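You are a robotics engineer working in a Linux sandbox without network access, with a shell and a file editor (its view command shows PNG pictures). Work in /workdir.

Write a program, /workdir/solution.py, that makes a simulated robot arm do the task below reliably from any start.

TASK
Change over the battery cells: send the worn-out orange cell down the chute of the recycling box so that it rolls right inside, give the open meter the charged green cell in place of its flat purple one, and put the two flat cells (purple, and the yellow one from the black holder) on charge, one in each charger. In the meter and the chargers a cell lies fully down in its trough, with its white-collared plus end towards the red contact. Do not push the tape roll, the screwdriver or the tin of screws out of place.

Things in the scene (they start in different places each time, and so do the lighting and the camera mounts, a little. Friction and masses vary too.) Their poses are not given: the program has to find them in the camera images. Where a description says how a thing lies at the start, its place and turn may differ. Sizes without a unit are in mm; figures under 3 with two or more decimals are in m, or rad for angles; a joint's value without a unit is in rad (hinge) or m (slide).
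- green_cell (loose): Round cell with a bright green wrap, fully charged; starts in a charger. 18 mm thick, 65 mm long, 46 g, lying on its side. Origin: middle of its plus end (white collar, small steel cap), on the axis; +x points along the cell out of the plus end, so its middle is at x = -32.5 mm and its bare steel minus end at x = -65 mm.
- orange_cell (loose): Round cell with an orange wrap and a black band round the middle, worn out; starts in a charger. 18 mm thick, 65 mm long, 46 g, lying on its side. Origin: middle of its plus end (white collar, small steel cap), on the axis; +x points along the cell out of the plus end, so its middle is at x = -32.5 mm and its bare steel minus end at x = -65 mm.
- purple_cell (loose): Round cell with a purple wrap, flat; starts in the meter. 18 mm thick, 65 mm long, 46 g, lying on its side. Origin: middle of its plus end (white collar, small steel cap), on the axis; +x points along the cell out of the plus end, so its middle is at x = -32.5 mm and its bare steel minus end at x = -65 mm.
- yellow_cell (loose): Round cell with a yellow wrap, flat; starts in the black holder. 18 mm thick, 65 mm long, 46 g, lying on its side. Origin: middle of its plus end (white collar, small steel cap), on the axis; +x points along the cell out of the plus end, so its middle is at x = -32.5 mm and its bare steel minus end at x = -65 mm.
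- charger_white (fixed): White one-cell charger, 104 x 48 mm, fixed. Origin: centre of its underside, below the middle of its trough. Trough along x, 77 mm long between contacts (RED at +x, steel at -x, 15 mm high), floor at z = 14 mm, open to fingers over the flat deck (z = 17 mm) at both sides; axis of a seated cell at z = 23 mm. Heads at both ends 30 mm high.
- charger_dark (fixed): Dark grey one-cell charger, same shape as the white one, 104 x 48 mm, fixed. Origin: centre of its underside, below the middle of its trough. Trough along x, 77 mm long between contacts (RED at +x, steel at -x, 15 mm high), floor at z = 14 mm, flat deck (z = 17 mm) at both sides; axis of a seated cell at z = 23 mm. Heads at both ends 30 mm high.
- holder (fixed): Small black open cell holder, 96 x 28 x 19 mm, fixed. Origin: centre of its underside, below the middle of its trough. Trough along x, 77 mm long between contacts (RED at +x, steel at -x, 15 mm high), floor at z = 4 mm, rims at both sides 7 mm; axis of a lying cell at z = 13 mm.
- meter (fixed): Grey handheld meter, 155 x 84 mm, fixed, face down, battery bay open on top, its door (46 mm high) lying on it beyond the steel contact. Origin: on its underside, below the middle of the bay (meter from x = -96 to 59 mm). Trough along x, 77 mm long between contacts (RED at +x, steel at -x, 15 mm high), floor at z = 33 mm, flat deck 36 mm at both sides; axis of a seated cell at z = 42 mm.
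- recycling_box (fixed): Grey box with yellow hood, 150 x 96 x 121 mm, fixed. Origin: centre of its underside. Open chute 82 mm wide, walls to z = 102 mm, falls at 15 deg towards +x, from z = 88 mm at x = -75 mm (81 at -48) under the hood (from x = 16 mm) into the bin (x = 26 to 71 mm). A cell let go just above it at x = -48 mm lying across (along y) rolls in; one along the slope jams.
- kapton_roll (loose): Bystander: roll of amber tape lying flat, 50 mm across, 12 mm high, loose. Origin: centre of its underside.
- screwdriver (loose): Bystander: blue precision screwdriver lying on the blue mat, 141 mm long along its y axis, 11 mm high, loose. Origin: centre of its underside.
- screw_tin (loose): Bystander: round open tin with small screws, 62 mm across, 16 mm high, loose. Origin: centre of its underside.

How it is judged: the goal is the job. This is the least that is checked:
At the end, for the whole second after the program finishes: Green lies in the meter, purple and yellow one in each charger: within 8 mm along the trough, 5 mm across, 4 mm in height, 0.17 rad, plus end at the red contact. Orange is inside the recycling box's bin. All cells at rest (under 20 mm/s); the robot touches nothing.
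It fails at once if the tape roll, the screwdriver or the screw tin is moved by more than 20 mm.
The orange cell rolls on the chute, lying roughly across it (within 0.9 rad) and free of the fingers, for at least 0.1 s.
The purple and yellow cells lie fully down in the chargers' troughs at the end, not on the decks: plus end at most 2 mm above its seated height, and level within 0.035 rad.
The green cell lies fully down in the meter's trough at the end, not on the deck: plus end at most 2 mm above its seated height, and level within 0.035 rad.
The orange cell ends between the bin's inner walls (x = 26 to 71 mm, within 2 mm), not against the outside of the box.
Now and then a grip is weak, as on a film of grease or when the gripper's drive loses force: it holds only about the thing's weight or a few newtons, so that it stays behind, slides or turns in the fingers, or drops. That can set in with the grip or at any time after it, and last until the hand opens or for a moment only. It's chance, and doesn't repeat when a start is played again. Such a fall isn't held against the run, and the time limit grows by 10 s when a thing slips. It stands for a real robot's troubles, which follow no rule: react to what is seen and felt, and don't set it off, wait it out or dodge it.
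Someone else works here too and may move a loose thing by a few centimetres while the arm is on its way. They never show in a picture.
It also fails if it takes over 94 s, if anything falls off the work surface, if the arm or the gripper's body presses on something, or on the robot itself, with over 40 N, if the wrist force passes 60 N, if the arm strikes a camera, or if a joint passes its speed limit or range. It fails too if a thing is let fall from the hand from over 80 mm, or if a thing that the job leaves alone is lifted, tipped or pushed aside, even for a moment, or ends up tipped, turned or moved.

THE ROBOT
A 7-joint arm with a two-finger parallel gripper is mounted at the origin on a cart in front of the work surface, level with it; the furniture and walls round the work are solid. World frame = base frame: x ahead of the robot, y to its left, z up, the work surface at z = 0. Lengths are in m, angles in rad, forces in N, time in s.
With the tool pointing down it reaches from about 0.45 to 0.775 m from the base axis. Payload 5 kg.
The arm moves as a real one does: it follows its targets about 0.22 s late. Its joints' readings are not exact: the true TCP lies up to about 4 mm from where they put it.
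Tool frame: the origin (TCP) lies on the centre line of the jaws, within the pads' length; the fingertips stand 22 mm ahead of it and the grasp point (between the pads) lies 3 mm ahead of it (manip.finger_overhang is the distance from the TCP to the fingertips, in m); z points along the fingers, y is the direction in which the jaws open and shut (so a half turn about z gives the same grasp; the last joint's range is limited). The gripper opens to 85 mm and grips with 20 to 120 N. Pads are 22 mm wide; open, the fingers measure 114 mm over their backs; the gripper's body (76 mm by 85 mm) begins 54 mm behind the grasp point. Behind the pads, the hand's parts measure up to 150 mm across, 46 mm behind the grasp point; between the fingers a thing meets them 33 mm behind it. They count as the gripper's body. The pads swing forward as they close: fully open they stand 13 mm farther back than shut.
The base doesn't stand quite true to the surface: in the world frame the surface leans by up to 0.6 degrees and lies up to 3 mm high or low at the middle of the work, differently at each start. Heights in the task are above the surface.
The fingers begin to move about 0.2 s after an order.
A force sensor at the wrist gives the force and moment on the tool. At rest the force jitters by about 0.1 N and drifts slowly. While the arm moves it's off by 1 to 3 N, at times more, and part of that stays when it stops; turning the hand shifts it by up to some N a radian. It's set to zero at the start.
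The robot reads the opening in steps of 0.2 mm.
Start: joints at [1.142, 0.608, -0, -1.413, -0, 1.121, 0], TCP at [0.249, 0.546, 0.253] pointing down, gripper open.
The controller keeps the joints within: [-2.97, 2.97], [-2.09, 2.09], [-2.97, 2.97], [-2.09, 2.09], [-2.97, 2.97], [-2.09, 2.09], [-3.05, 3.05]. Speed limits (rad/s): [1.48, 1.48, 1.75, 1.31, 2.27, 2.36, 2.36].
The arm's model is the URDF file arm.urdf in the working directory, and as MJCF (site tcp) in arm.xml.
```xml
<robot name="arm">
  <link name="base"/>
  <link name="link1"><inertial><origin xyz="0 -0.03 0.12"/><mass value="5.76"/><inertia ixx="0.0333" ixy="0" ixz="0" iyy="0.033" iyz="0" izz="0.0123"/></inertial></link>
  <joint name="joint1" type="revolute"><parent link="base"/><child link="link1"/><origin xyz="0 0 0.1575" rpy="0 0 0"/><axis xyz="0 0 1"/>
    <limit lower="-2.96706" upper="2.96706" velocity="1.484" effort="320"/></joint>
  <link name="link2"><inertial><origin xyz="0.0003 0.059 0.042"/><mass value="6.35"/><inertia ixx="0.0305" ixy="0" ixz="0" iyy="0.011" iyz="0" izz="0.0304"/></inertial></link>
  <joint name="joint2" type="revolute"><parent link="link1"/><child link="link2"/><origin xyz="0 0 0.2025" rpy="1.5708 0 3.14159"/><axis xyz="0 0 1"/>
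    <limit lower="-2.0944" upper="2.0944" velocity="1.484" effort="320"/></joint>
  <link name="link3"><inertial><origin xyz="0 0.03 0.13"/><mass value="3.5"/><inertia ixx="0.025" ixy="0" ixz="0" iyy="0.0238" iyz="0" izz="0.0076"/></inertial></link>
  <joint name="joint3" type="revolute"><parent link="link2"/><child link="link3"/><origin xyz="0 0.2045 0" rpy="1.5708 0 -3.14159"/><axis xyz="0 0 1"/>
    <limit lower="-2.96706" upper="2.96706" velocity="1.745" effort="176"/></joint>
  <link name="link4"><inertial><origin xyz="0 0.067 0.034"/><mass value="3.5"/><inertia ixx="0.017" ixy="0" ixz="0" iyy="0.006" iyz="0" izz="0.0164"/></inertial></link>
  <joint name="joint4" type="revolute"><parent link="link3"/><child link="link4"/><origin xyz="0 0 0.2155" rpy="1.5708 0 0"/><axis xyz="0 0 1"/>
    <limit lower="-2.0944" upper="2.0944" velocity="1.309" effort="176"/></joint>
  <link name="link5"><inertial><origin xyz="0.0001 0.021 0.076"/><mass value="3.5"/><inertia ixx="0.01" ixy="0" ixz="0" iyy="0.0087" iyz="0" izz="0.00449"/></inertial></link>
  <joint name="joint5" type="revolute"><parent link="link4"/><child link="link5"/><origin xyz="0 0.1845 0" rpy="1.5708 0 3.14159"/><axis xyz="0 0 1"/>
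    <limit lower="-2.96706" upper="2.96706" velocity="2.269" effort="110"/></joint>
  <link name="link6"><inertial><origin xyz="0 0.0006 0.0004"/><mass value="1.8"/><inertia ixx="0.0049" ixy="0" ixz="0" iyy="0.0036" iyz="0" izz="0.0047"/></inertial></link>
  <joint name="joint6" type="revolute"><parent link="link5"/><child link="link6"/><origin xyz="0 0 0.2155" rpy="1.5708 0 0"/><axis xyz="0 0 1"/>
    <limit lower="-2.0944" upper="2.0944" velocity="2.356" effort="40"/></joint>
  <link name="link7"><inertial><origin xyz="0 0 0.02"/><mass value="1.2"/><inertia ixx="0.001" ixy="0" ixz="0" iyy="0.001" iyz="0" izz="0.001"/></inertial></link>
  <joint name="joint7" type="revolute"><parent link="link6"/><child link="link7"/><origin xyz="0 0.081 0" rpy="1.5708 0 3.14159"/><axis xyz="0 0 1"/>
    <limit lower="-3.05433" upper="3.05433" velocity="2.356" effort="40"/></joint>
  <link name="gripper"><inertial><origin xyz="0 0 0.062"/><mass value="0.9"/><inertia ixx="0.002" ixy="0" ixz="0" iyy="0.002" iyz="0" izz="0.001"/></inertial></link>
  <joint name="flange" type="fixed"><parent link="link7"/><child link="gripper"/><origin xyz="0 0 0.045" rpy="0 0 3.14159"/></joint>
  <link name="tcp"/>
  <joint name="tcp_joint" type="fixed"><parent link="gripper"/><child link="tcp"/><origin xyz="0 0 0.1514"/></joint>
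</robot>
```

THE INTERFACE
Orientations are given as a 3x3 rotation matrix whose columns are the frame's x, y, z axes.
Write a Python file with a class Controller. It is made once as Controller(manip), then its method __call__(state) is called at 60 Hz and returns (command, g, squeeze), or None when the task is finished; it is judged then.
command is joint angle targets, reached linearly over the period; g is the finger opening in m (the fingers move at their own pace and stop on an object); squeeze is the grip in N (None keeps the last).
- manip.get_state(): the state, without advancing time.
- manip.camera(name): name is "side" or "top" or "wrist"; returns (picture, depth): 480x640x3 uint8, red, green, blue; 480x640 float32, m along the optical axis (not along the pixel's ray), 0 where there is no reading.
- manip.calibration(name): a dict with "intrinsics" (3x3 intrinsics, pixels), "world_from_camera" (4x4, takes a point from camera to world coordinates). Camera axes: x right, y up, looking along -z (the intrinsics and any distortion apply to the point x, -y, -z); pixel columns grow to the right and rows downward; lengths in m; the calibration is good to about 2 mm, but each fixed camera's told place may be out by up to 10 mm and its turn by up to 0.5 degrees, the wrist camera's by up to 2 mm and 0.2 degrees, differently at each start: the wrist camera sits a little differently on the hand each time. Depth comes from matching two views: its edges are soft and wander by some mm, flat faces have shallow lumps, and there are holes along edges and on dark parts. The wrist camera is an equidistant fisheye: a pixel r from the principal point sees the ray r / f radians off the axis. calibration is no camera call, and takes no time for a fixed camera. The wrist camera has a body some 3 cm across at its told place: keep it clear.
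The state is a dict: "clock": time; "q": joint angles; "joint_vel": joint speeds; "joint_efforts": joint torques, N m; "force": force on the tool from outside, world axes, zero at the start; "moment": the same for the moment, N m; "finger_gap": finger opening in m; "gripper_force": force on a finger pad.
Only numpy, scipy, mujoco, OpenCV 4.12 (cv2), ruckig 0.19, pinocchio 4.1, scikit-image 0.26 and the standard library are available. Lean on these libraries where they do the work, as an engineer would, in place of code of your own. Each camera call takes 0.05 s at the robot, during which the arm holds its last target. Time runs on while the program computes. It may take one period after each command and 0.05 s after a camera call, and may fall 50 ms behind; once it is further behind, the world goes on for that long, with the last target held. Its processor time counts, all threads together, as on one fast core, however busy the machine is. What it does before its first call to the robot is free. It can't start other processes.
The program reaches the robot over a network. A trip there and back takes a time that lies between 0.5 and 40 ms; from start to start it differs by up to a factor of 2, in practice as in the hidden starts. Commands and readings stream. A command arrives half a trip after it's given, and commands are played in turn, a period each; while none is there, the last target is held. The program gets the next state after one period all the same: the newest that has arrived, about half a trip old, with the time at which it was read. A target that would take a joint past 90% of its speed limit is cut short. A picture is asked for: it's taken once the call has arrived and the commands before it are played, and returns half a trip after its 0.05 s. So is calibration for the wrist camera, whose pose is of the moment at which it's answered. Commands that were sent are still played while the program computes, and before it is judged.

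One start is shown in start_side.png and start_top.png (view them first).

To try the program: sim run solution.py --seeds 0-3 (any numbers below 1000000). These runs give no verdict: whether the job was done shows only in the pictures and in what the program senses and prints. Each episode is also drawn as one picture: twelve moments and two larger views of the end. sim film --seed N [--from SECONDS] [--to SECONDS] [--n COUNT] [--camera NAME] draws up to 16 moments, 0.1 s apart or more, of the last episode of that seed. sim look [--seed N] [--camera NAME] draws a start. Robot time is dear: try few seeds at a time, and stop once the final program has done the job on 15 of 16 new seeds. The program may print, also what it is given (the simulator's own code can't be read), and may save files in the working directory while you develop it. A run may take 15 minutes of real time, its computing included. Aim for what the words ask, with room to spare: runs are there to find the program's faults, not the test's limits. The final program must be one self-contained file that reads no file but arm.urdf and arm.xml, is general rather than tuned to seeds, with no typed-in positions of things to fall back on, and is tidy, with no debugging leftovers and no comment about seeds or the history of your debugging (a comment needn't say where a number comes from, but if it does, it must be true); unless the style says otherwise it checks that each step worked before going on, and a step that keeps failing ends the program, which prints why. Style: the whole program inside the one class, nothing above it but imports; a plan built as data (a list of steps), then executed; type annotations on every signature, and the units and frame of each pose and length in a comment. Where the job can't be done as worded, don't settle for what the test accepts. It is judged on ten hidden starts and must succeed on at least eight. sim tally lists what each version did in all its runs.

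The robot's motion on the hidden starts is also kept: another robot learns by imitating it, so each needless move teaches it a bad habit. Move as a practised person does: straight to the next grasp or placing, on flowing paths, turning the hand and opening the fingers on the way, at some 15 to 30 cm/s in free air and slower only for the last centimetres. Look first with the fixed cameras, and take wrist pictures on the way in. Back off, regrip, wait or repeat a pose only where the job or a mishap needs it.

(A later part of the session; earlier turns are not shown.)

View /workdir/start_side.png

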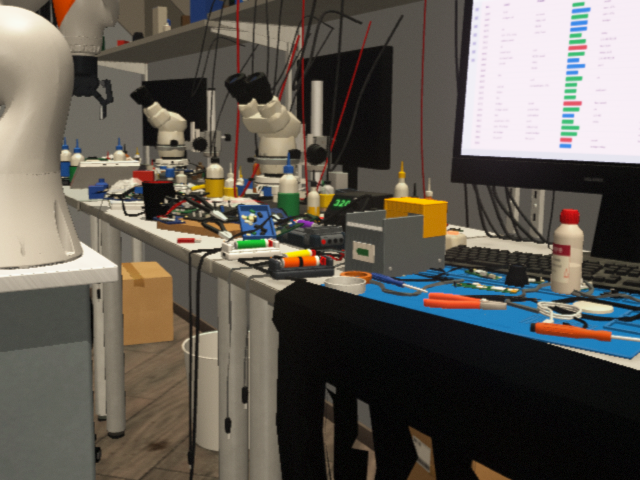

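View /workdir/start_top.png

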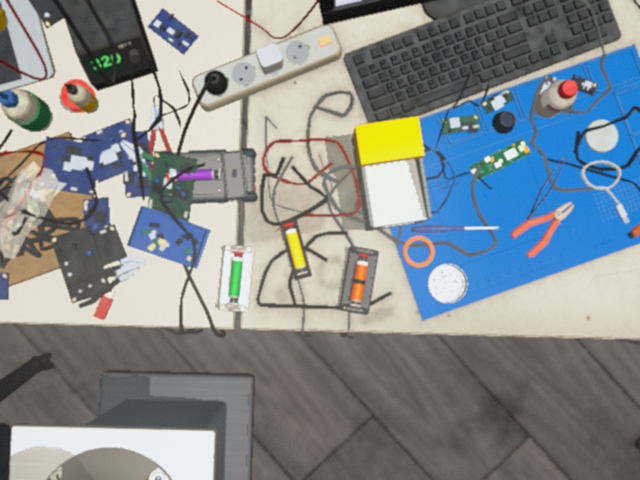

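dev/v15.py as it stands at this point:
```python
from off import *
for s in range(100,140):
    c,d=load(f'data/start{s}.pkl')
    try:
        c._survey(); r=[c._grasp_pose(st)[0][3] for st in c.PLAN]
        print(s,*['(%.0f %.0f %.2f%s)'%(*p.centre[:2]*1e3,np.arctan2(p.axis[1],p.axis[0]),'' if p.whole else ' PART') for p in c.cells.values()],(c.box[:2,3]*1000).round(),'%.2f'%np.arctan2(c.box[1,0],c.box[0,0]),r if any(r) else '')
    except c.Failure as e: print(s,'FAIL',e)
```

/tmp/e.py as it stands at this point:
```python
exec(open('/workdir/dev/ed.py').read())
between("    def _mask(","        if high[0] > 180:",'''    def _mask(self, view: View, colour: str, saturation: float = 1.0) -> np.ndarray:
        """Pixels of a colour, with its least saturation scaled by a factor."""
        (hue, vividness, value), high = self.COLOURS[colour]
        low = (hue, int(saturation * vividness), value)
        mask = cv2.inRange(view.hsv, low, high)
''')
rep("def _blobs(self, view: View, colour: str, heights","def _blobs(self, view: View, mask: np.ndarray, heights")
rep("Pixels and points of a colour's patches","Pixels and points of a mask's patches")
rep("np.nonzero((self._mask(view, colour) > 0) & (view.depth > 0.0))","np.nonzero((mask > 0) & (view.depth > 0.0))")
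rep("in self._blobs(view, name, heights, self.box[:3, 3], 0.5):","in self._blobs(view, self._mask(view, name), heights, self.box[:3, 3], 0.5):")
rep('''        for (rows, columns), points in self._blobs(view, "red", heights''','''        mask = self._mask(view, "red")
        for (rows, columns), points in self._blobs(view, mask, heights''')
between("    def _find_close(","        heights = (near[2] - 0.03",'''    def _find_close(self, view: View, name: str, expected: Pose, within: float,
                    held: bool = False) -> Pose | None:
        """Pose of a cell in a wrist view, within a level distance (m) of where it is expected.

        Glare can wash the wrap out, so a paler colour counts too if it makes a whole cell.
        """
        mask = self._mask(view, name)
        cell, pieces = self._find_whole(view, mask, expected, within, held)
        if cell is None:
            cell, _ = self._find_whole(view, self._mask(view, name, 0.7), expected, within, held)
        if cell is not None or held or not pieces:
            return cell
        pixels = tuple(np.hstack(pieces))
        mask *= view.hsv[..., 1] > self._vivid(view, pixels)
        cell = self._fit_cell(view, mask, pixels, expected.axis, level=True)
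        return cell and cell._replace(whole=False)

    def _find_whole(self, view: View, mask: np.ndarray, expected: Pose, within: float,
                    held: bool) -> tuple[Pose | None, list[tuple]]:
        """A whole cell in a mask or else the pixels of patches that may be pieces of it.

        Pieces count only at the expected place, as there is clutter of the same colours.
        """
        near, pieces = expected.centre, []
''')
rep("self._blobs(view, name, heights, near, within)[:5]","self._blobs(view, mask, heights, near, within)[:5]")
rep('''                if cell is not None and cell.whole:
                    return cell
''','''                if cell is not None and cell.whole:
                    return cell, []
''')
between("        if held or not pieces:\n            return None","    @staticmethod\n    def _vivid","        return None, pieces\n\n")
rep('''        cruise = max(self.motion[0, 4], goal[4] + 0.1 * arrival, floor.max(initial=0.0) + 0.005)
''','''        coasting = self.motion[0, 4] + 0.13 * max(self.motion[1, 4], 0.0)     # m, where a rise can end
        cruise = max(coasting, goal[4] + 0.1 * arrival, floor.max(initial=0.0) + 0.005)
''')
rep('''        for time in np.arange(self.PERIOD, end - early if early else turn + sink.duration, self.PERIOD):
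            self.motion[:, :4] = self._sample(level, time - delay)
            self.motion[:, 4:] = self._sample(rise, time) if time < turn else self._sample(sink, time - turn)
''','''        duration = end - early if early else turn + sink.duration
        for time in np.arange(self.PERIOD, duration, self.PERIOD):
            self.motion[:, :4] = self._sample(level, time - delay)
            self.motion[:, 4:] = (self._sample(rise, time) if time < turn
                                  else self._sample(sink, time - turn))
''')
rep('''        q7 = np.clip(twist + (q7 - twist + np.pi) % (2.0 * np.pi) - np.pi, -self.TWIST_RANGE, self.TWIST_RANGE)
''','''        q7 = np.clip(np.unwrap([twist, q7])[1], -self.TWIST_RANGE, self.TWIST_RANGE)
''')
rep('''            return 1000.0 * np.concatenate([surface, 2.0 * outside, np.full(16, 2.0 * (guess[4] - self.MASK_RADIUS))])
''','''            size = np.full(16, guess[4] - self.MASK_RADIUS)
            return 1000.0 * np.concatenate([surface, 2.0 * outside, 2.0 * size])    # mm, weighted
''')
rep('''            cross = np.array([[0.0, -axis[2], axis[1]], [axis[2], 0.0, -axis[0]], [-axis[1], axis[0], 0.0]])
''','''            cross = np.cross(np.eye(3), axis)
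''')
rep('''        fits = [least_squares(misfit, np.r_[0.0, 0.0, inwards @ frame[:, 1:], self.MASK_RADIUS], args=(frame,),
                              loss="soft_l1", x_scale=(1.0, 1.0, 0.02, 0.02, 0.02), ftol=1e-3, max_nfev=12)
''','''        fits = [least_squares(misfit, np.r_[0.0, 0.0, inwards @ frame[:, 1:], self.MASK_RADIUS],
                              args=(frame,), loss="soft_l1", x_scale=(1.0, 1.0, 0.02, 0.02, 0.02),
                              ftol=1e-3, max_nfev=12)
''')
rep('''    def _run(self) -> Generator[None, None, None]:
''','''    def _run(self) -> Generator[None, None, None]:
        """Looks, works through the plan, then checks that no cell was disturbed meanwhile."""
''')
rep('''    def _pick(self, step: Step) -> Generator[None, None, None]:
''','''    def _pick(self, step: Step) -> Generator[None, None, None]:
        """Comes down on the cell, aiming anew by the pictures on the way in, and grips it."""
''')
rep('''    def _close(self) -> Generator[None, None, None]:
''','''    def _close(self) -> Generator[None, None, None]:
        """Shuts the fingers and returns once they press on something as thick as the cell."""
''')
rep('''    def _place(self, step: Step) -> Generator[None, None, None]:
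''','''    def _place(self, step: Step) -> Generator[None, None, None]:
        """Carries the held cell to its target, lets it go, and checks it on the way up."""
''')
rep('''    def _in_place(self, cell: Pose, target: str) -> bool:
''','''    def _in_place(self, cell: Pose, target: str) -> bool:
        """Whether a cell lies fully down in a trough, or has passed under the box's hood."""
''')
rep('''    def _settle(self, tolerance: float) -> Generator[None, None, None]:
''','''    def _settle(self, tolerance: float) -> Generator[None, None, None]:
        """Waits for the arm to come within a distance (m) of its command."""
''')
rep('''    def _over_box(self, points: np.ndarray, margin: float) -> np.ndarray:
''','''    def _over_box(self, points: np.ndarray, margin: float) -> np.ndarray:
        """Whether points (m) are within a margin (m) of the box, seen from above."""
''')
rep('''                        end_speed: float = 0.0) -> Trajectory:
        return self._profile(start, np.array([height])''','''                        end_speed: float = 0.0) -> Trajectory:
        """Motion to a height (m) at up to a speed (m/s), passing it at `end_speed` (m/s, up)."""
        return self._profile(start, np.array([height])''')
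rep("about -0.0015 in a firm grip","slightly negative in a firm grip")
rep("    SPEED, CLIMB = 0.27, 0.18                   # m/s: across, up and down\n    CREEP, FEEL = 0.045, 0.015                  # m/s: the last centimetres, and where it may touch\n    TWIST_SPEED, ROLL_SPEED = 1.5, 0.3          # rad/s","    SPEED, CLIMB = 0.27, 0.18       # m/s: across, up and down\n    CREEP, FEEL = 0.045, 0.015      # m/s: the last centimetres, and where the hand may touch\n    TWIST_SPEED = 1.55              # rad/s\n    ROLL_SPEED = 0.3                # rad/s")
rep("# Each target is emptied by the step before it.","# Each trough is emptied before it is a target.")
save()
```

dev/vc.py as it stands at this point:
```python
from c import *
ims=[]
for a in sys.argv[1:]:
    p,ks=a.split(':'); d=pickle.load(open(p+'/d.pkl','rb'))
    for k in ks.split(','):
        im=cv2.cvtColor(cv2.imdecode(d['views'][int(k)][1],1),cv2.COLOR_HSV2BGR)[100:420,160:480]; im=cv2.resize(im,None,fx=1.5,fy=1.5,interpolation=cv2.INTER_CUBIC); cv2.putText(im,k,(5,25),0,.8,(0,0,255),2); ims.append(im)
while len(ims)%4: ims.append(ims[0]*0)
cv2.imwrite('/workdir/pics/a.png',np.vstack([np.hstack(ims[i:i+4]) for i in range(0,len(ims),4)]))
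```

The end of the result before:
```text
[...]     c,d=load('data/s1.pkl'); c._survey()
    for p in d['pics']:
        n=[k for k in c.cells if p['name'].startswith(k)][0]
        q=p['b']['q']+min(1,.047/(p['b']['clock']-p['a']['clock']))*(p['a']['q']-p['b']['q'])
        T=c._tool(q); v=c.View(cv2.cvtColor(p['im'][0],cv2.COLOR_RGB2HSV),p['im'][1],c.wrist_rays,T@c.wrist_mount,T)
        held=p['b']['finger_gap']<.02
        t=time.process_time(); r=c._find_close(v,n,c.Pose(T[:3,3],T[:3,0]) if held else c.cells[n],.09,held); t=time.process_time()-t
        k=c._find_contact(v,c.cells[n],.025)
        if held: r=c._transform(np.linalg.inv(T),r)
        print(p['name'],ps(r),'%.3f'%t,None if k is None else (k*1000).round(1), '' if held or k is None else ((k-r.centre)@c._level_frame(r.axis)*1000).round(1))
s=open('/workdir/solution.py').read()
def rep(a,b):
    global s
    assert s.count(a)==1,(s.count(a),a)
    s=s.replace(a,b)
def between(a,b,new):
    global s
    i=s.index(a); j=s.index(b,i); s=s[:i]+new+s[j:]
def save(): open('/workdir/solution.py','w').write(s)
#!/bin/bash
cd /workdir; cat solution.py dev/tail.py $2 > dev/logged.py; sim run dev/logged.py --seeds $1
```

```bash
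cd /workdir && sed -n 292,310p solution.py; echo ......; sed -n 822,908p solution.py; echo ....; sed -n 1115,1200p solution.py
```

```text
        """Finds a lost cell at rest. Returns whether it still has to be carried to its target."""
        radius, azimuth, twist = self.motion[0, :3]
        over_box = self._over_box(self._position(self.motion[0]), 0.03)
        yield from self._move_up(0.02)
        for swing in (None, 0.0, 0.35, -0.35):
            if swing is not None:
                lookout = np.array([radius, azimuth + swing, twist, 0.0, self.LOOKOUT])
                yield from self._travel(lookout, arrival=0.0)
            cell = yield from self._watch(step.cell)
            if cell is not None:
                self.cells[step.cell] = cell
                return not self._in_place(cell, step.target)
            if over_box and step.target == "chute" and swing is not None:
                return False
        raise self.Failure(f"the {step.cell} cell is nowhere to be seen")

    def _watch(self, name: str) -> Generator[None, None, Pose | None]:
        """The cell's pose once it has stopped rolling, or None if no camera shows it."""
        last = None
......
            tip = np.percentile(flat[(beyond > 0.0015) & (beyond < 0.0055)
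                                     & (np.abs(flat[:, 2] + 0.022) < 0.025), 2], 99)
            errors.append((x - self.PAD_CORNER[0], np.median(face[:, 1]), tip - self.PAD_CORNER[1]))
        self.wrist_mount[:3, 3] -= np.clip(np.mean(errors, axis=0), -0.002, 0.002)

    def _map_heights(self, view: View, cloud: np.ndarray) -> None:
        """Height map (m) of the scene; what lies outside the picture is crossed at start height."""
        corners = self._on_plane(view, ([0, 0, 479, 479], [0, 639, 639, 0]), 0.05)
        self.heights = np.full((self.MAP_SIZE,) * 2, self.motion[0, 4] - 0.03, np.float32)
        cv2.fillConvexPoly(self.heights, np.column_stack(self._map_index(corners[:, :2])[::-1]), 0.02)
        np.maximum.at(self.heights, self._map_index(cloud[:, :2]), cloud[:, 2].astype(np.float32))
        self.heights = cv2.dilate(self.heights, np.ones((5, 5), np.uint8))

    def _find_box(self, view: View) -> None:
        """Finds the recycling box by its yellow hood; the chute is on the hood's higher side."""
        count, labels, stats, _ = cv2.connectedComponentsWithStats(self._mask(view, "hood"))
        for label in np.argsort(-stats[1:, cv2.CC_STAT_AREA])[:6] + 1:
            patch = (labels == label) & (view.depth > 0.0)
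            if not patch.any() or abs(np.median(self._points(view, np.nonzero(patch))[:, 2])
                                      - self.HOOD_TOP) > 0.015:
                continue
            lit = (labels == label) & (view.hsv[..., 2] > 0.8 * np.median(view.hsv[patch, 2]))
            top = self._on_plane(view, np.nonzero(lit), self.HOOD_TOP)[:, :2]
            centre, size, angle = cv2.minAreaRect(top.astype(np.float32))
            if np.abs(np.sort(size) - self.HOOD_SIZE).max() > 0.015:
                continue
            angle = np.radians(angle + 90.0 * (size[0] > size[1]))
            heading = np.array([np.cos(angle), np.sin(angle)])
            sides = centre + np.outer((0.07, -0.07), heading)
            ahead, behind = self.heights[self._map_index(sides)]
            heading *= np.copysign(1.0, abs(ahead - self.RELEASE_FLOOR) - abs(behind - self.RELEASE_FLOOR))
            self.box[:3, :3] = self._level_frame(heading)
            self.box[:2, 3] = centre - self.HOOD_CENTRE_X * heading
            return
        raise self.Failure("the top camera does not show the recycling box")

    def _find_from_top(self, view: View, name: str, heights: tuple[float, float]) -> Pose | None:
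        """Rough pose of the most cell-like patch of a colour; which end is plus is left open."""
        best, best_score = None, 0.0
        for pixels, points in self._blobs(view, self._mask(view, name), heights, self.box[:3, 3], 0.5):
            centre = np.append(points[:, :2].mean(axis=0), np.median(points[:, 2]) - 0.005)
            axis, length, width = self._spread(points[:, :2])
            saturation, value = np.median(view.hsv[pixels], axis=0)[1:] / 255.0
            score = len(points) * (saturation * value) ** 3
            if (length < 0.068 and 0.007 < width < 0.025 and score > best_score
                    and np.hypot(*centre[:2]) < self.REACH[1]):
                whole = length > 0.048 and width > 0.012
                best, best_score = self.Pose(centre, np.append(axis, 0.0), whole, False), score
        return best

    def _face_contact(self, view: View, cell: Pose) -> Pose:
        """Points a seated cell's axis at the red contact or, if none shows, at what hides it."""
        frame = self._level_frame(cell.axis)
        red = (self._on_plane(view, np.nonzero(self._mask(view, "red")), cell.centre[2]) - cell.centre) @ frame
        red = red[(np.abs(red[:, 0]) < (0.048 if cell.whole else 0.07)) & (np.abs(red[:, 1]) < 0.008)]
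        cloud = (self._cloud(view, 3) - cell.centre) @ frame
        cloud = cloud[(np.abs(cloud[:, 0]) < 0.055) & (np.abs(cloud[:, 1]) < 0.015)]
        votes = np.sign(red[:, 0]).sum() if len(red) > 8 else np.cov(cloud[:, 0], cloud[:, 2])[0, 1]
        axis = np.copysign(1.0, votes) * cell.axis
        return cell._replace(centre=cell.centre - np.mean(self.WRAP) * axis, axis=axis)

    # ------------------------------------------------------------------ close looks

    def _sight_ahead(self, view: View, step: Step) -> None:
        """A look from afar: at a partly hidden cell, and at any that shows the top camera's error."""
        for other in [step] + [other for other in self.PLAN if other != step]:
            if not self.cells[other.cell].whole:
                if other == step:
                    self._sight(view, step)
            elif self.top_shift is None:
                cell = self._find_close(view, other.cell, self.cells[other.cell], 0.06)
                if cell is not None and cell.whole and self._lies_in(cell, self.seats[other.source], None):
                    self._shift_layout(cell.centre - self.top_seats[other.source].centre)

    def _sight(self, view: View, step: Step) -> bool:
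        """Measures the cell to be picked and, on the first approach, the trough it lies in."""
        last = self.cells[step.cell]
        cell = self._find_close(view, step.cell, last, 0.09)
        if cell is not None:
            if (last.ended and not (cell.whole or last.whole) and cell.axis @ last.axis > 0.9
                    and np.linalg.norm(cell.centre - last.centre) < 0.012):
                # Two looks at a sliver of the cell are better than one.
                cell = cell._replace(centre=(cell.centre + last.centre) / 2.0,
                                     axis=self._level_frame(cell.axis + last.axis)[:, 0])
            self.cells[step.cell] = cell
        if step.source in self.emptied:
            return cell is not None
....

        The plus end stays where `axis` points unless the picture clearly says otherwise.
        """
        pitch = 0.0005      # m between samples
        places = np.arange(-160, 161) * pitch
        facing = view.camera[:3, 3] - point
        facing -= (facing @ axis) * axis
        facing /= np.linalg.norm(facing)
        angles = np.radians([-24.0, -12.0, 0.0, 12.0, 24.0])[:, None, None]
        normals = np.cos(angles) * facing + np.sin(angles) * np.cross(axis, facing)
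        pixels, depth = self._project_wrist(view, point + places[:, None] * axis + self.RADIUS * normals)
        behind = np.where(view.depth[pixels] > 0.0, view.depth[pixels] - depth, np.nan)
        wrap = (mask[pixels] > 0) & np.isfinite(depth)
        pale = (view.hsv[pixels][..., 1] < 70) & (view.hsv[pixels][..., 2] > 120)
        collar = (pale & (np.abs(behind) < 0.0013)).mean(axis=0)
        free = (~wrap & (behind > 0.002)).mean(axis=0)
        wrap = wrap.mean(axis=0)

        along = np.arange(-80, 81) * pitch
        on_wrap = (along >= self.WRAP[0]) & (along <= self.WRAP[1])
        on_cell = np.abs(along) <= self.HALF_LENGTH
        on_collar = on_cell & (along > self.WRAP[1])
        past_end = ~on_cell & (np.abs(along) < self.HALF_LENGTH + 0.004)
        patterns = [(wrap, 2.0 * on_wrap), (collar, 1.0 * on_collar - past_end),
                    (free, 0.5 * past_end - on_cell)]
        scores = np.array([sum(np.correlate(seen, pattern[::way], "valid") for seen, pattern in patterns)
                           for way in (1, -1)])
        flipped = int(scores[1].max() > scores[0].max() + 4.0)
        likely = places[80:-80][scores[flipped] > scores[flipped].max() - 1.5]
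        return self.Pose(point + likely.mean() * axis, -axis if flipped else axis,
                         whole=wrap.sum() * pitch > 0.044, ended=np.ptp(likely) < 0.006)
```

```bash
cd /workdir && cat > /tmp/e.py <<'E'
exec(open('/workdir/dev/ed.py').read())
between('    def _find_from_top(','    def _face_contact(','''    def _find_from_top(self, view: View, name: str, heights: tuple[float, float]) -> Pose | None:
        """Rough pose of a cell between two heights (m); which end is plus is left open.

        Glare can wash the wrap out, so a paler colour counts too if it makes a piece whole.
        """
        cell = self._best_patch(view, self._mask(view, name), heights, self.box[:3, 3], 0.5)
        if cell is None or cell.whole:
            return cell
        paler = self._best_patch(view, self._mask(view, name, 0.7), heights, cell.centre, 0.06)
        if paler is not None and paler.whole and np.linalg.norm(paler.centre - cell.centre) < 0.02:
            return paler
        return cell

    def _best_patch(self, view: View, mask: np.ndarray, heights: tuple[float, float],
                    near: np.ndarray, within: float) -> Pose | None:
        """The most cell-like patch of a top view's mask, in an upright cylinder (m)."""
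        best, best_score = None, 0.0
        for pixels, points in self._blobs(view, mask, heights, near, within):
            centre = np.append(points[:, :2].mean(axis=0), np.median(points[:, 2]) - 0.005)
            axis, length, width = self._spread(points[:, :2])
            saturation, value = np.median(view.hsv[pixels], axis=0)[1:] / 255.0
            score = len(points) * (saturation * value) ** 3
            if (length < 0.068 and 0.007 < width < 0.025 and score > best_score
                    and np.hypot(*centre[:2]) < self.REACH[1]):
                whole = length > 0.048 and width > 0.012
                best, best_score = self.Pose(centre, np.append(axis, 0.0), whole, False), score
        return best

''')
rep("count, labels, stats, _ = cv2","_, labels, stats, _ = cv2")
rep("""        red = (self._on_plane(view, np.nonzero(self._mask(view, "red")), cell.centre[2]) - cell.centre) @ frame
""","""        red = self._on_plane(view, np.nonzero(self._mask(view, "red")), cell.centre[2])
        red = (red - cell.centre) @ frame
""")
save()
E
cd dev; python v15.py > /tmp/a1.txt; python off.py > /tmp/b1.txt; cd ..; python /tmp/e.py; cd dev;  python v15.py > /tmp/a2.txt; python off.py > /tmp/b2.txt; diff /tmp/a1.txt /tmp/a2.txt; diff <(cut -d' ' -f1,3- /tmp/b1.txt|head -32) <(cut -d' ' -f1,3- /tmp/b2.txt|head -32); grep -E 'PART|FAIL' /tmp/a2.txt
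python - <<'E'
import pickle,cv2,numpy as np
d=pickle.load(open('/workdir/data/start105.pkl','rb'))
print(d.keys())
ims=[d[n][0][0] for n in ('top','side') if n in d]
cv2.imwrite('/workdir/pics/a.png',cv2.resize(np.hstack(ims)[...,::-1],None,fx=1.5,fy=1.5))
E
```

```text
dict_keys(['state', 'top', 'side', 'wrist'])
Traceback (most recent call last):
  File "/workdir/dev/v15.py", line 3, in <module>
    c,d=load(f'data/start{s}.pkl')
        ~~~~^^^^^^^^^^^^^^^^^^^^^^
  File "/workdir/dev/off.py", line 12, in load
    d=pickle.load(open(f,'rb')); st=d['state'] if 'state' in d else dict(d['log'][0][0])
                  ~~~~^^^^^^^^
FileNotFoundError: [Errno 2] No such file or directory: 'data/start100.pkl'
Traceback (most recent call last):
  File "/workdir/dev/off.py", line 17, in <module>
    c,d=load(f'data/start{s}.pkl'); t=time.process_time(); c._survey(); t=time.process_time()-t
        ~~~~^^^^^^^^^^^^^^^^^^^^^^
  File "/workdir/dev/off.py", line 12, in load
    d=pickle.load(open(f,'rb')); st=d['state'] if 'state' in d else dict(d['log'][0][0])
                  ~~~~^^^^^^^^
FileNotFoundError: [Errno 2] No such file or directory: 'data/start0.pkl'
Traceback (most recent call last):
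  File "/workdir/dev/v15.py", line 3, in <module>
    c,d=load(f'data/start{s}.pkl')
        ~~~~^^^^^^^^^^^^^^^^^^^^^^
  File "/workdir/dev/off.py", line 12, in load
    d=pickle.load(open(f,'rb')); st=d['state'] if 'state' in d else dict(d['log'][0][0])
                  ~~~~^^^^^^^^
FileNotFoundError: [Errno 2] No such file or directory: 'data/start100.pkl'
Traceback (most recent call last):
  File "/workdir/dev/off.py", line 17, in <module>
    c,d=load(f'data/start{s}.pkl'); t=time.process_time(); c._survey(); t=time.process_time()-t
        ~~~~^^^^^^^^^^^^^^^^^^^^^^
  File "/workdir/dev/off.py", line 12, in load
    d=pickle.load(open(f,'rb')); st=d['state'] if 'state' in d else dict(d['log'][0][0])
                  ~~~~^^^^^^^^
FileNotFoundError: [Errno 2] No such file or directory: 'data/start0.pkl'
```

```bash
cd /workdir && python dev/v15.py > /tmp/a2.txt; python dev/off.py > /tmp/b2.txt; grep -E 'PART|FAIL|^(115|125|136|138)' /tmp/a2.txt; head -32 /tmp/b2.txt | grep -- '--'
```

View /workdir/pics/a.png

```text
105 FAIL the top camera does not show the green cell
115 (392 -383 -0.10) (551 -418 1.68) (386 -193 0.23) (443 -294 -0.36) [ 555. -213.] -0.12 [np.float64(0.0), np.float64(0.0), np.float64(0.0), np.float64(0.18)]
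118 (493 -305 0.15) (560 -130 1.72 PART) (386 -184 -0.05) (387 -376 -0.06) [ 555. -420.] 0.09 
125 (389 -354 0.18) (544 -420 1.40) (401 -193 -0.17) (384 -282 0.15) [ 545. -243.] 0.09 
136 (400 -178 0.16) (602 -209 1.63) (419 -367 0.19) (398 -254 0.13) [ 559. -417.] -0.10 
138 (415 -282 0.07) (555 -248 1.39) (384 -398 0.04) (403 -198 0.22) [ 558. -428.] 0.18 
2 0.12 (402.0 -374.5 23.0 y-0.273 p-0.000 W-) (565.9 -127.9 42.0 y1.857 p0.000 --) (442.2 -277.4 23.0 y-0.202 p-0.000 W-) (403.2 -190.9 13.0 y-0.261 p-0.000 W-) [ 562. -421.] -0.12 [  73.     6.4 -143.7]
4 0.12 (407.6 -186.2 23.0 y-0.174 p-0.000 W-) (547.4 -127.9 42.0 y1.485 p0.000 --) (490.5 -281.5 23.0 y-0.215 p-0.000 W-) (382.8 -340.8 13.0 y0.023 p-0.000 W-) [ 548. -416.] 0.03 [  70.9    6.6 -143.8]
6 0.12 (380.2 -384.1 23.0 y-0.086 p-0.000 W-) (571.6 -136.8 42.0 y1.519 p0.000 --) (401.7 -306.2 23.0 y-0.075 p-0.000 W-) (401.8 -197.5 13.0 y0.240 p-0.000 W-) [ 551. -417.] -0.02 [  71.7    6.  -142.2]
7 0.13 (404.2 -390.1 23.0 y0.158 p-0.000 W-) (556.1 -431.0 42.0 y1.585 p0.000 W-) (503.7 -87.3 23.0 y0.430 p-0.000 --) (406.1 -300.6 13.0 y0.154 p-0.000 W-) [ 564. -217.] 0.18 [  71.6    7.2 -142.8]
19 0.11 (436.8 -96.3 23.0 y-0.052 p-0.000 --) (562.6 -414.4 42.0 y1.600 p0.000 W-) (397.6 -346.8 23.0 y-0.229 p-0.000 W-) (406.3 -246.2 13.0 y-0.012 p-0.000 W-) [ 562. -216.] 0.15 [  71.7    7.6 -142.4]
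25 0.12 (382.3 -363.1 23.0 y0.141 p-0.000 W-) (547.6 -424.4 42.0 y1.596 p0.000 W-) (409.6 -105.0 23.0 y-0.141 p-0.000 --) (369.8 -265.8 13.0 y0.054 p-0.000 W-) [ 549. -227.] -0.02 [  72.2    7.8 -142.8]
30 0.12 (392.2 -377.6 23.0 y-0.286 p-0.000 W-) (514.8 -227.7 42.0 y1.535 p0.000 W-) (395.3 -101.4 23.0 y-0.170 p-0.000 --) (375.8 -295.6 13.0 y-0.091 p-0.000 W-) [ 547. -435.] -0.17 [  72.4    6.5 -143.7]
```

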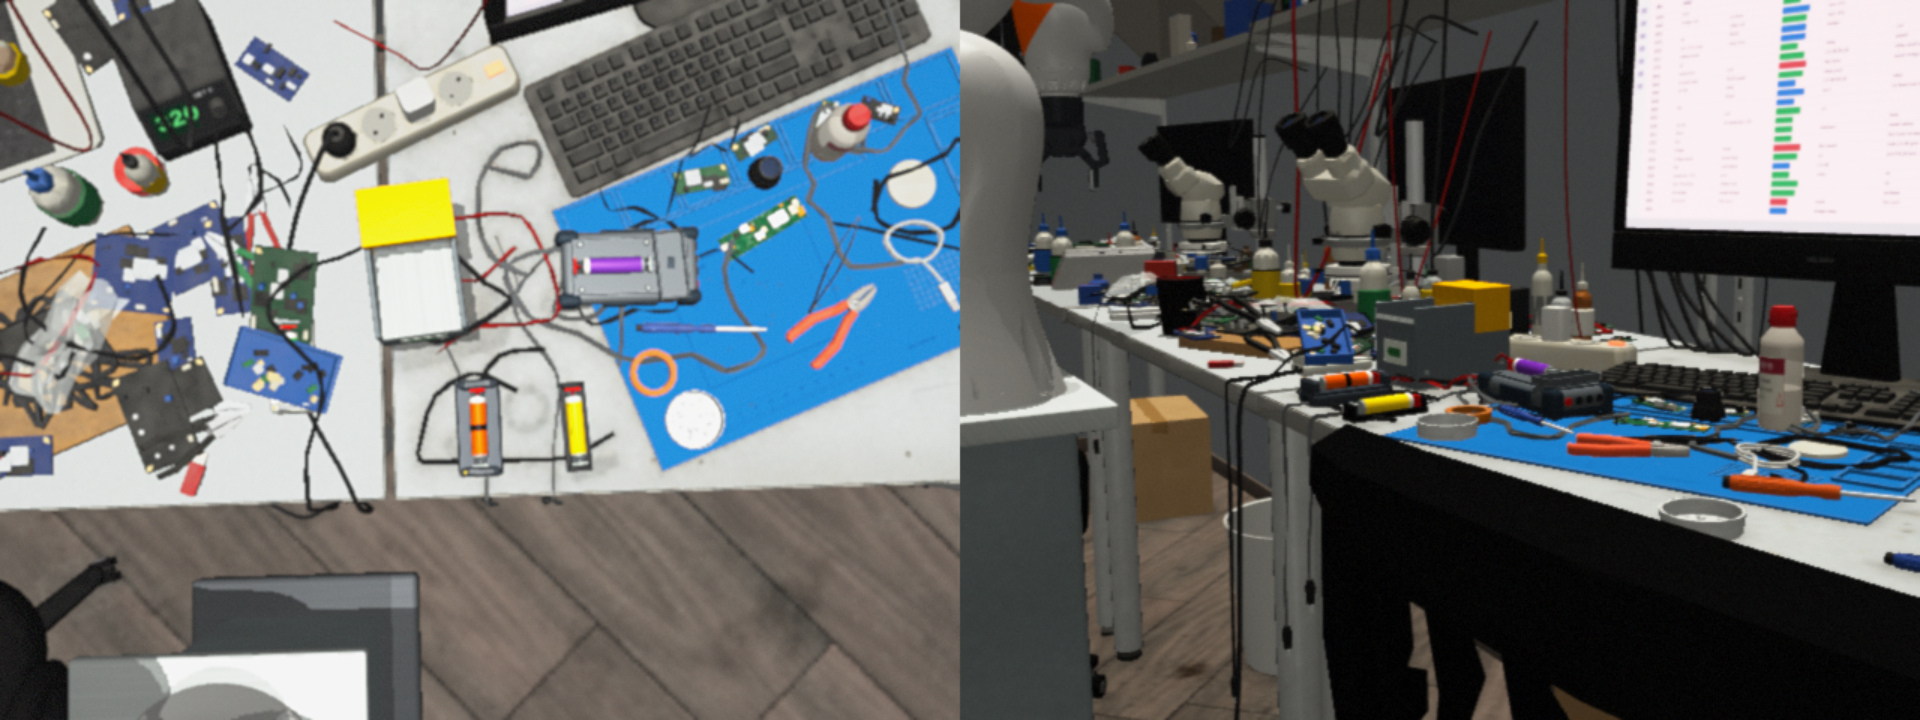

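```bash
cd /workdir && awk 'length>110' solution.py; python -m pyflakes solution.py 2>/dev/null; sim run solution.py --seeds 200-203
```

```text
seed 200: ran (26.52 s)
  peaks (forces smoothed over 0.04 s; joint_speed as a share of its limit): {'wrist_N': 9.43, 'joint_speed': 0.65}
  printed:
    All four cells are in place.
seed 201: ran (1.42 s)
  peaks (forces smoothed over 0.04 s; joint_speed as a share of its limit): {'wrist_N': 0.03, 'joint_speed': 0.0}
  printed:
    Stopped: the top camera does not show the green cell.
seed 202: stopped at 14.11 s: the force at the wrist passed 60 N (14.11 s)
  peaks (forces smoothed over 0.04 s; joint_speed as a share of its limit): {'wrist_N': 61.02, 'joint_speed': 0.68}
seed 203: ran (28.01 s)
  peaks (forces smoothed over 0.04 s; joint_speed as a share of its limit): {'wrist_N': 9.43, 'joint_speed': 0.65}
  printed:
    All four cells are in place.
seed 200 drawn, picture: /workdir/pics/film_109_200.png
seed 202 drawn, picture: /workdir/pics/film_109_202.png
seed 203 drawn, picture: /workdir/pics/film_109_203.png
4 run
```

```bash
cd /workdir && ls dev; cat dev/tail.py; grep -l "start" dev/*.py; sim look --seed 201 --camera top
```

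View /workdir/pics/film_109_202.png

```text
c.py
cmp.sh
drop.py
ed.py
go.sh
logged.py
off.py
ortho.py
pl.py
probe0.py
probe1.py
replay.py
tail.py
v0.py
v1.py
v10.py
v11.py
v12.py
v13.py
v14.py
v15.py
v16.py
v2.py
v3.py
v4.py
v5.py
v6.py
v7.py
v8.py
v9.py
vc.py
vw.py


import pickle, time, os
_Base = Controller
def _ps(p): return 'None' if p is None else '(%.1f %.1f %.1f y%.3f p%.3f %s%s)'%(*(p.centre*1000),np.arctan2(p.axis[1],p.axis[0]),p.axis[2],'W' if p.whole else '-','E' if p.ended else '-')
class Controller(_Base):
    def __init__(s, m):
        s.log=[]; s.views=[]; s.out='/workdir/data/run_%d'%time.time_ns(); os.mkdir(s.out)
        super().__init__(m)
    def say(s,*a): print('%.2f'%s.state['clock'],*a)
    def _wrist_view(s):
        v=super()._wrist_view(); s.views.append((s.state['clock'],v.hsv,v.depth,v.camera.copy(),v.tool)); return v
    def _find_close(s,view,name,near,within,held=False):
        r=super()._find_close(view,name,near,within,held)
        s.say('#%d'%(len(s.views)-1),name,'held' if held else '',_ps(s._transform(np.linalg.inv(view.tool),r) if held and r else r)); return r
    def _sight_contact(s,v,t):
        a=s.seats[t]; super()._sight_contact(v,t); s.say('   seat',_ps(a),'->',_ps(s.seats[t]) if a is not s.seats[t] else 'no contact')
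    def _sight_chute(s,v):
        a=s.box[:3,3].copy(); super()._sight_chute(v); s.say('   chute',((s.box[:3,3]-a)@s.box[:3,:3]*1000).round(1))
    def _free_grip(s,v,st):
        r=super()._free_grip(v,st); s.say('   grip',r); return r
    def _descend(s,g,v):
        if g[3]: s.say('   roll',g[3],s.opening)
        yield from super()._descend(g,v)
    def _recoil(s):
        s.say('recoil',' '.join('%.1f/%.0f/z%.1f'%(a['finger_gap']*1e3,a['gripper_force'],s._tool(a['q'])[2,3]*1e3) for a,_,_ in s.log[-14::2])); super()._recoil(); s.after=12
    after=0
    def fault(s,r): return r
    def __call__(s,st):
        r=super().__call__(st)
        if r is not None: r=s.fault(r)
        if s.after:
            s.after-=1
            if s.after==0: s.say('after',' '.join('z%.1f/%.0f'%(s._tool(a['q'])[2,3]*1e3,a['force'][2]) for a,_,_ in s.log[-12:]))
        s.log.append((st,s.motion.copy(),s.opening))
        if r is None:
            pickle.dump(dict(log=s.log,views=[(a,cv2.imencode('.png',h)[1].ravel(),cv2.imencode('.png',(np.minimum(dp,1.3)*50000).astype('u2'))[1].ravel(),c,t) for a,h,dp,c,t in s.views[:36]],K=s.wrist_intrinsics),open(s.out+'/d.pkl','wb')); print(s.out)
        return r
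dev/logged.py
dev/off.py
dev/replay.py
dev/v10.py
dev/v15.py
dev/v16.py
dev/v4.py
dev/v6.py
dev/v7.py
dev/v8.py
dev/v9.py
picture: /workdir/pics/look_29.png
```

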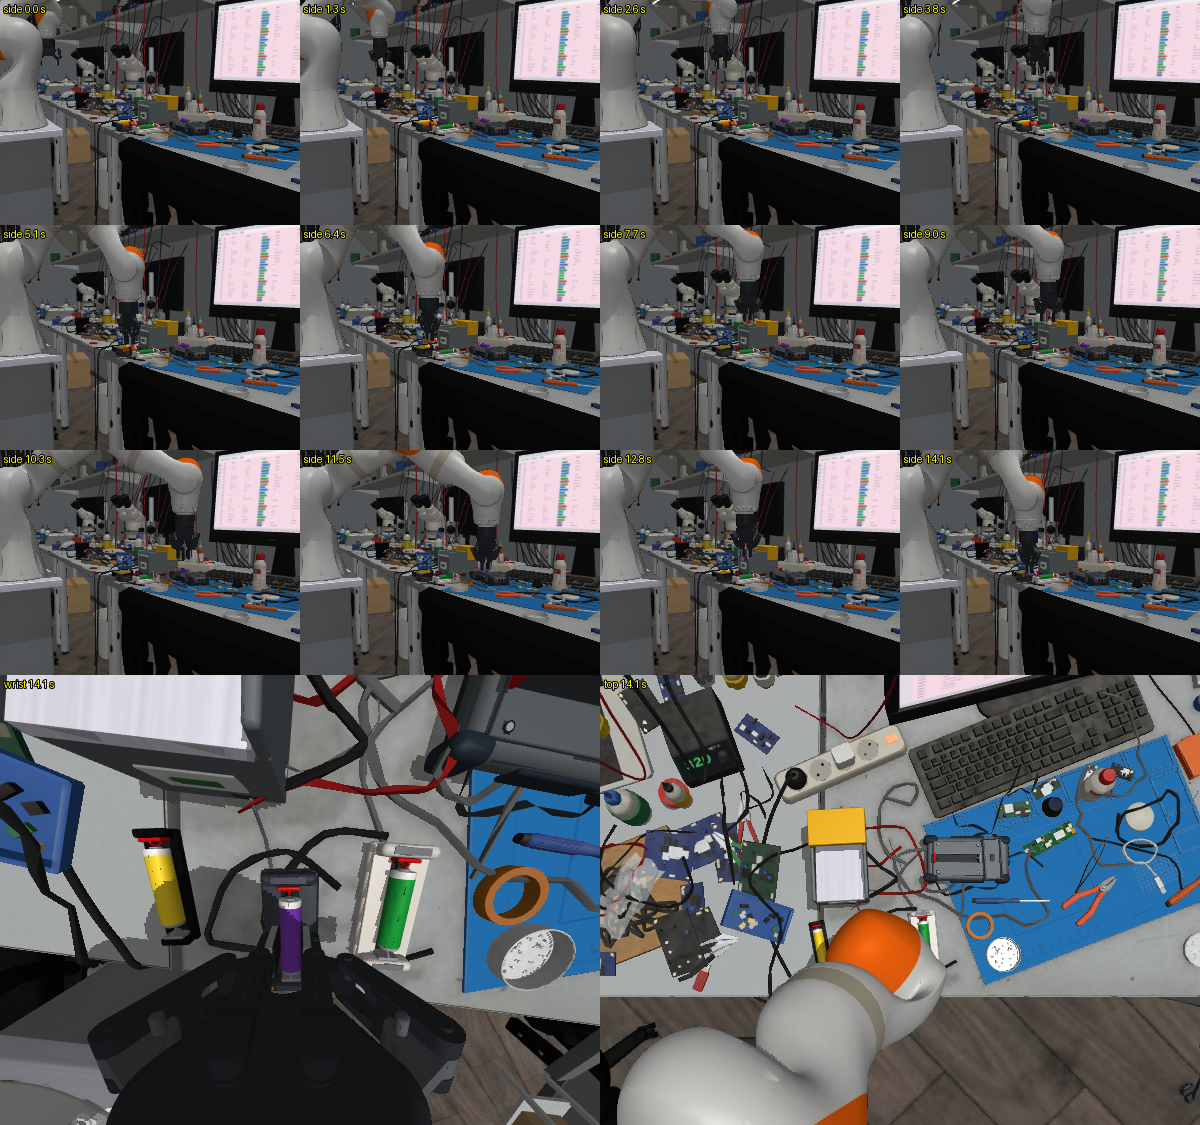

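```bash
cd /workdir && sim film --seed 202 --from 13.0 --to 14.11 --n 12 --camera wrist; cat dev/probe0.py
```

View /workdir/pics/look_29.png

```text
picture: /workdir/pics/part_2_202.png
import numpy as np, pickle, time, os
class Controller:
    def __init__(s, m):
        s.m=m
        d={}
        d['state']=m.get_state()
        for c in ('top','side','wrist'):
            d[c]=(m.camera(c), m.calibration(c))
        pickle.dump(d,open('/workdir/data/p0_%d.pkl'%(time.time_ns()),'wb'))
    def __call__(s, st): return None
```

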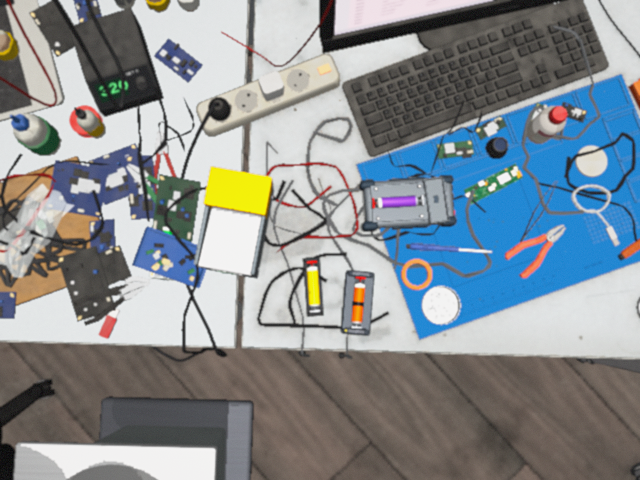

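View /workdir/pics/part_2_202.png

```bash
cd /workdir && sim run dev/probe0.py --seeds 201-202 >/dev/null; i=201; for f in $(ls data/p0_*); do mv $f data/start$i.pkl; i=$((i+1)); done; ls data/start20*; python - <<'E'
import pickle,cv2,numpy as np
o=[]
for s in (105,201):
    d=pickle.load(open(f'/workdir/data/start{s}.pkl','rb'))
    o.append(np.hstack([cv2.resize(d['top'][0][0][160:310,110:260],(600,600),interpolation=cv2.INTER_CUBIC),cv2.resize(d['side'][0][0][170:270,190:290],(600,600),interpolation=cv2.INTER_CUBIC)]))
cv2.imwrite('/workdir/pics/a.png',np.vstack(o)[...,::-1])
E
```

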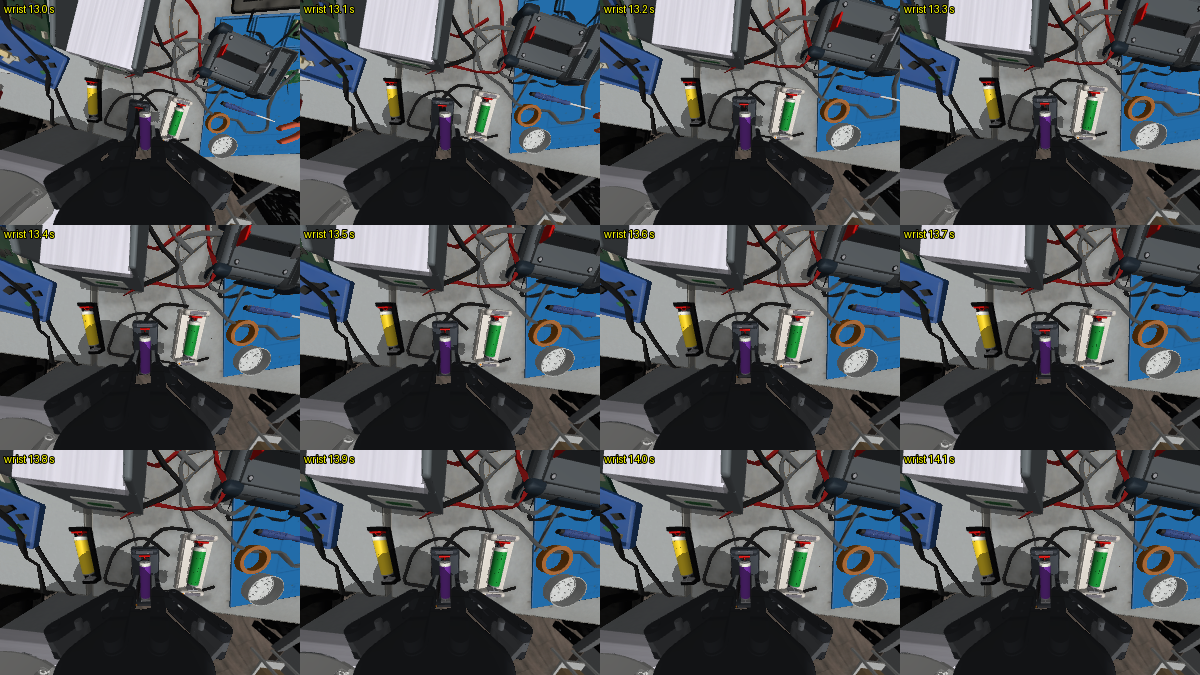

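```text
data/start20.pkl
data/start201.pkl
data/start202.pkl
```

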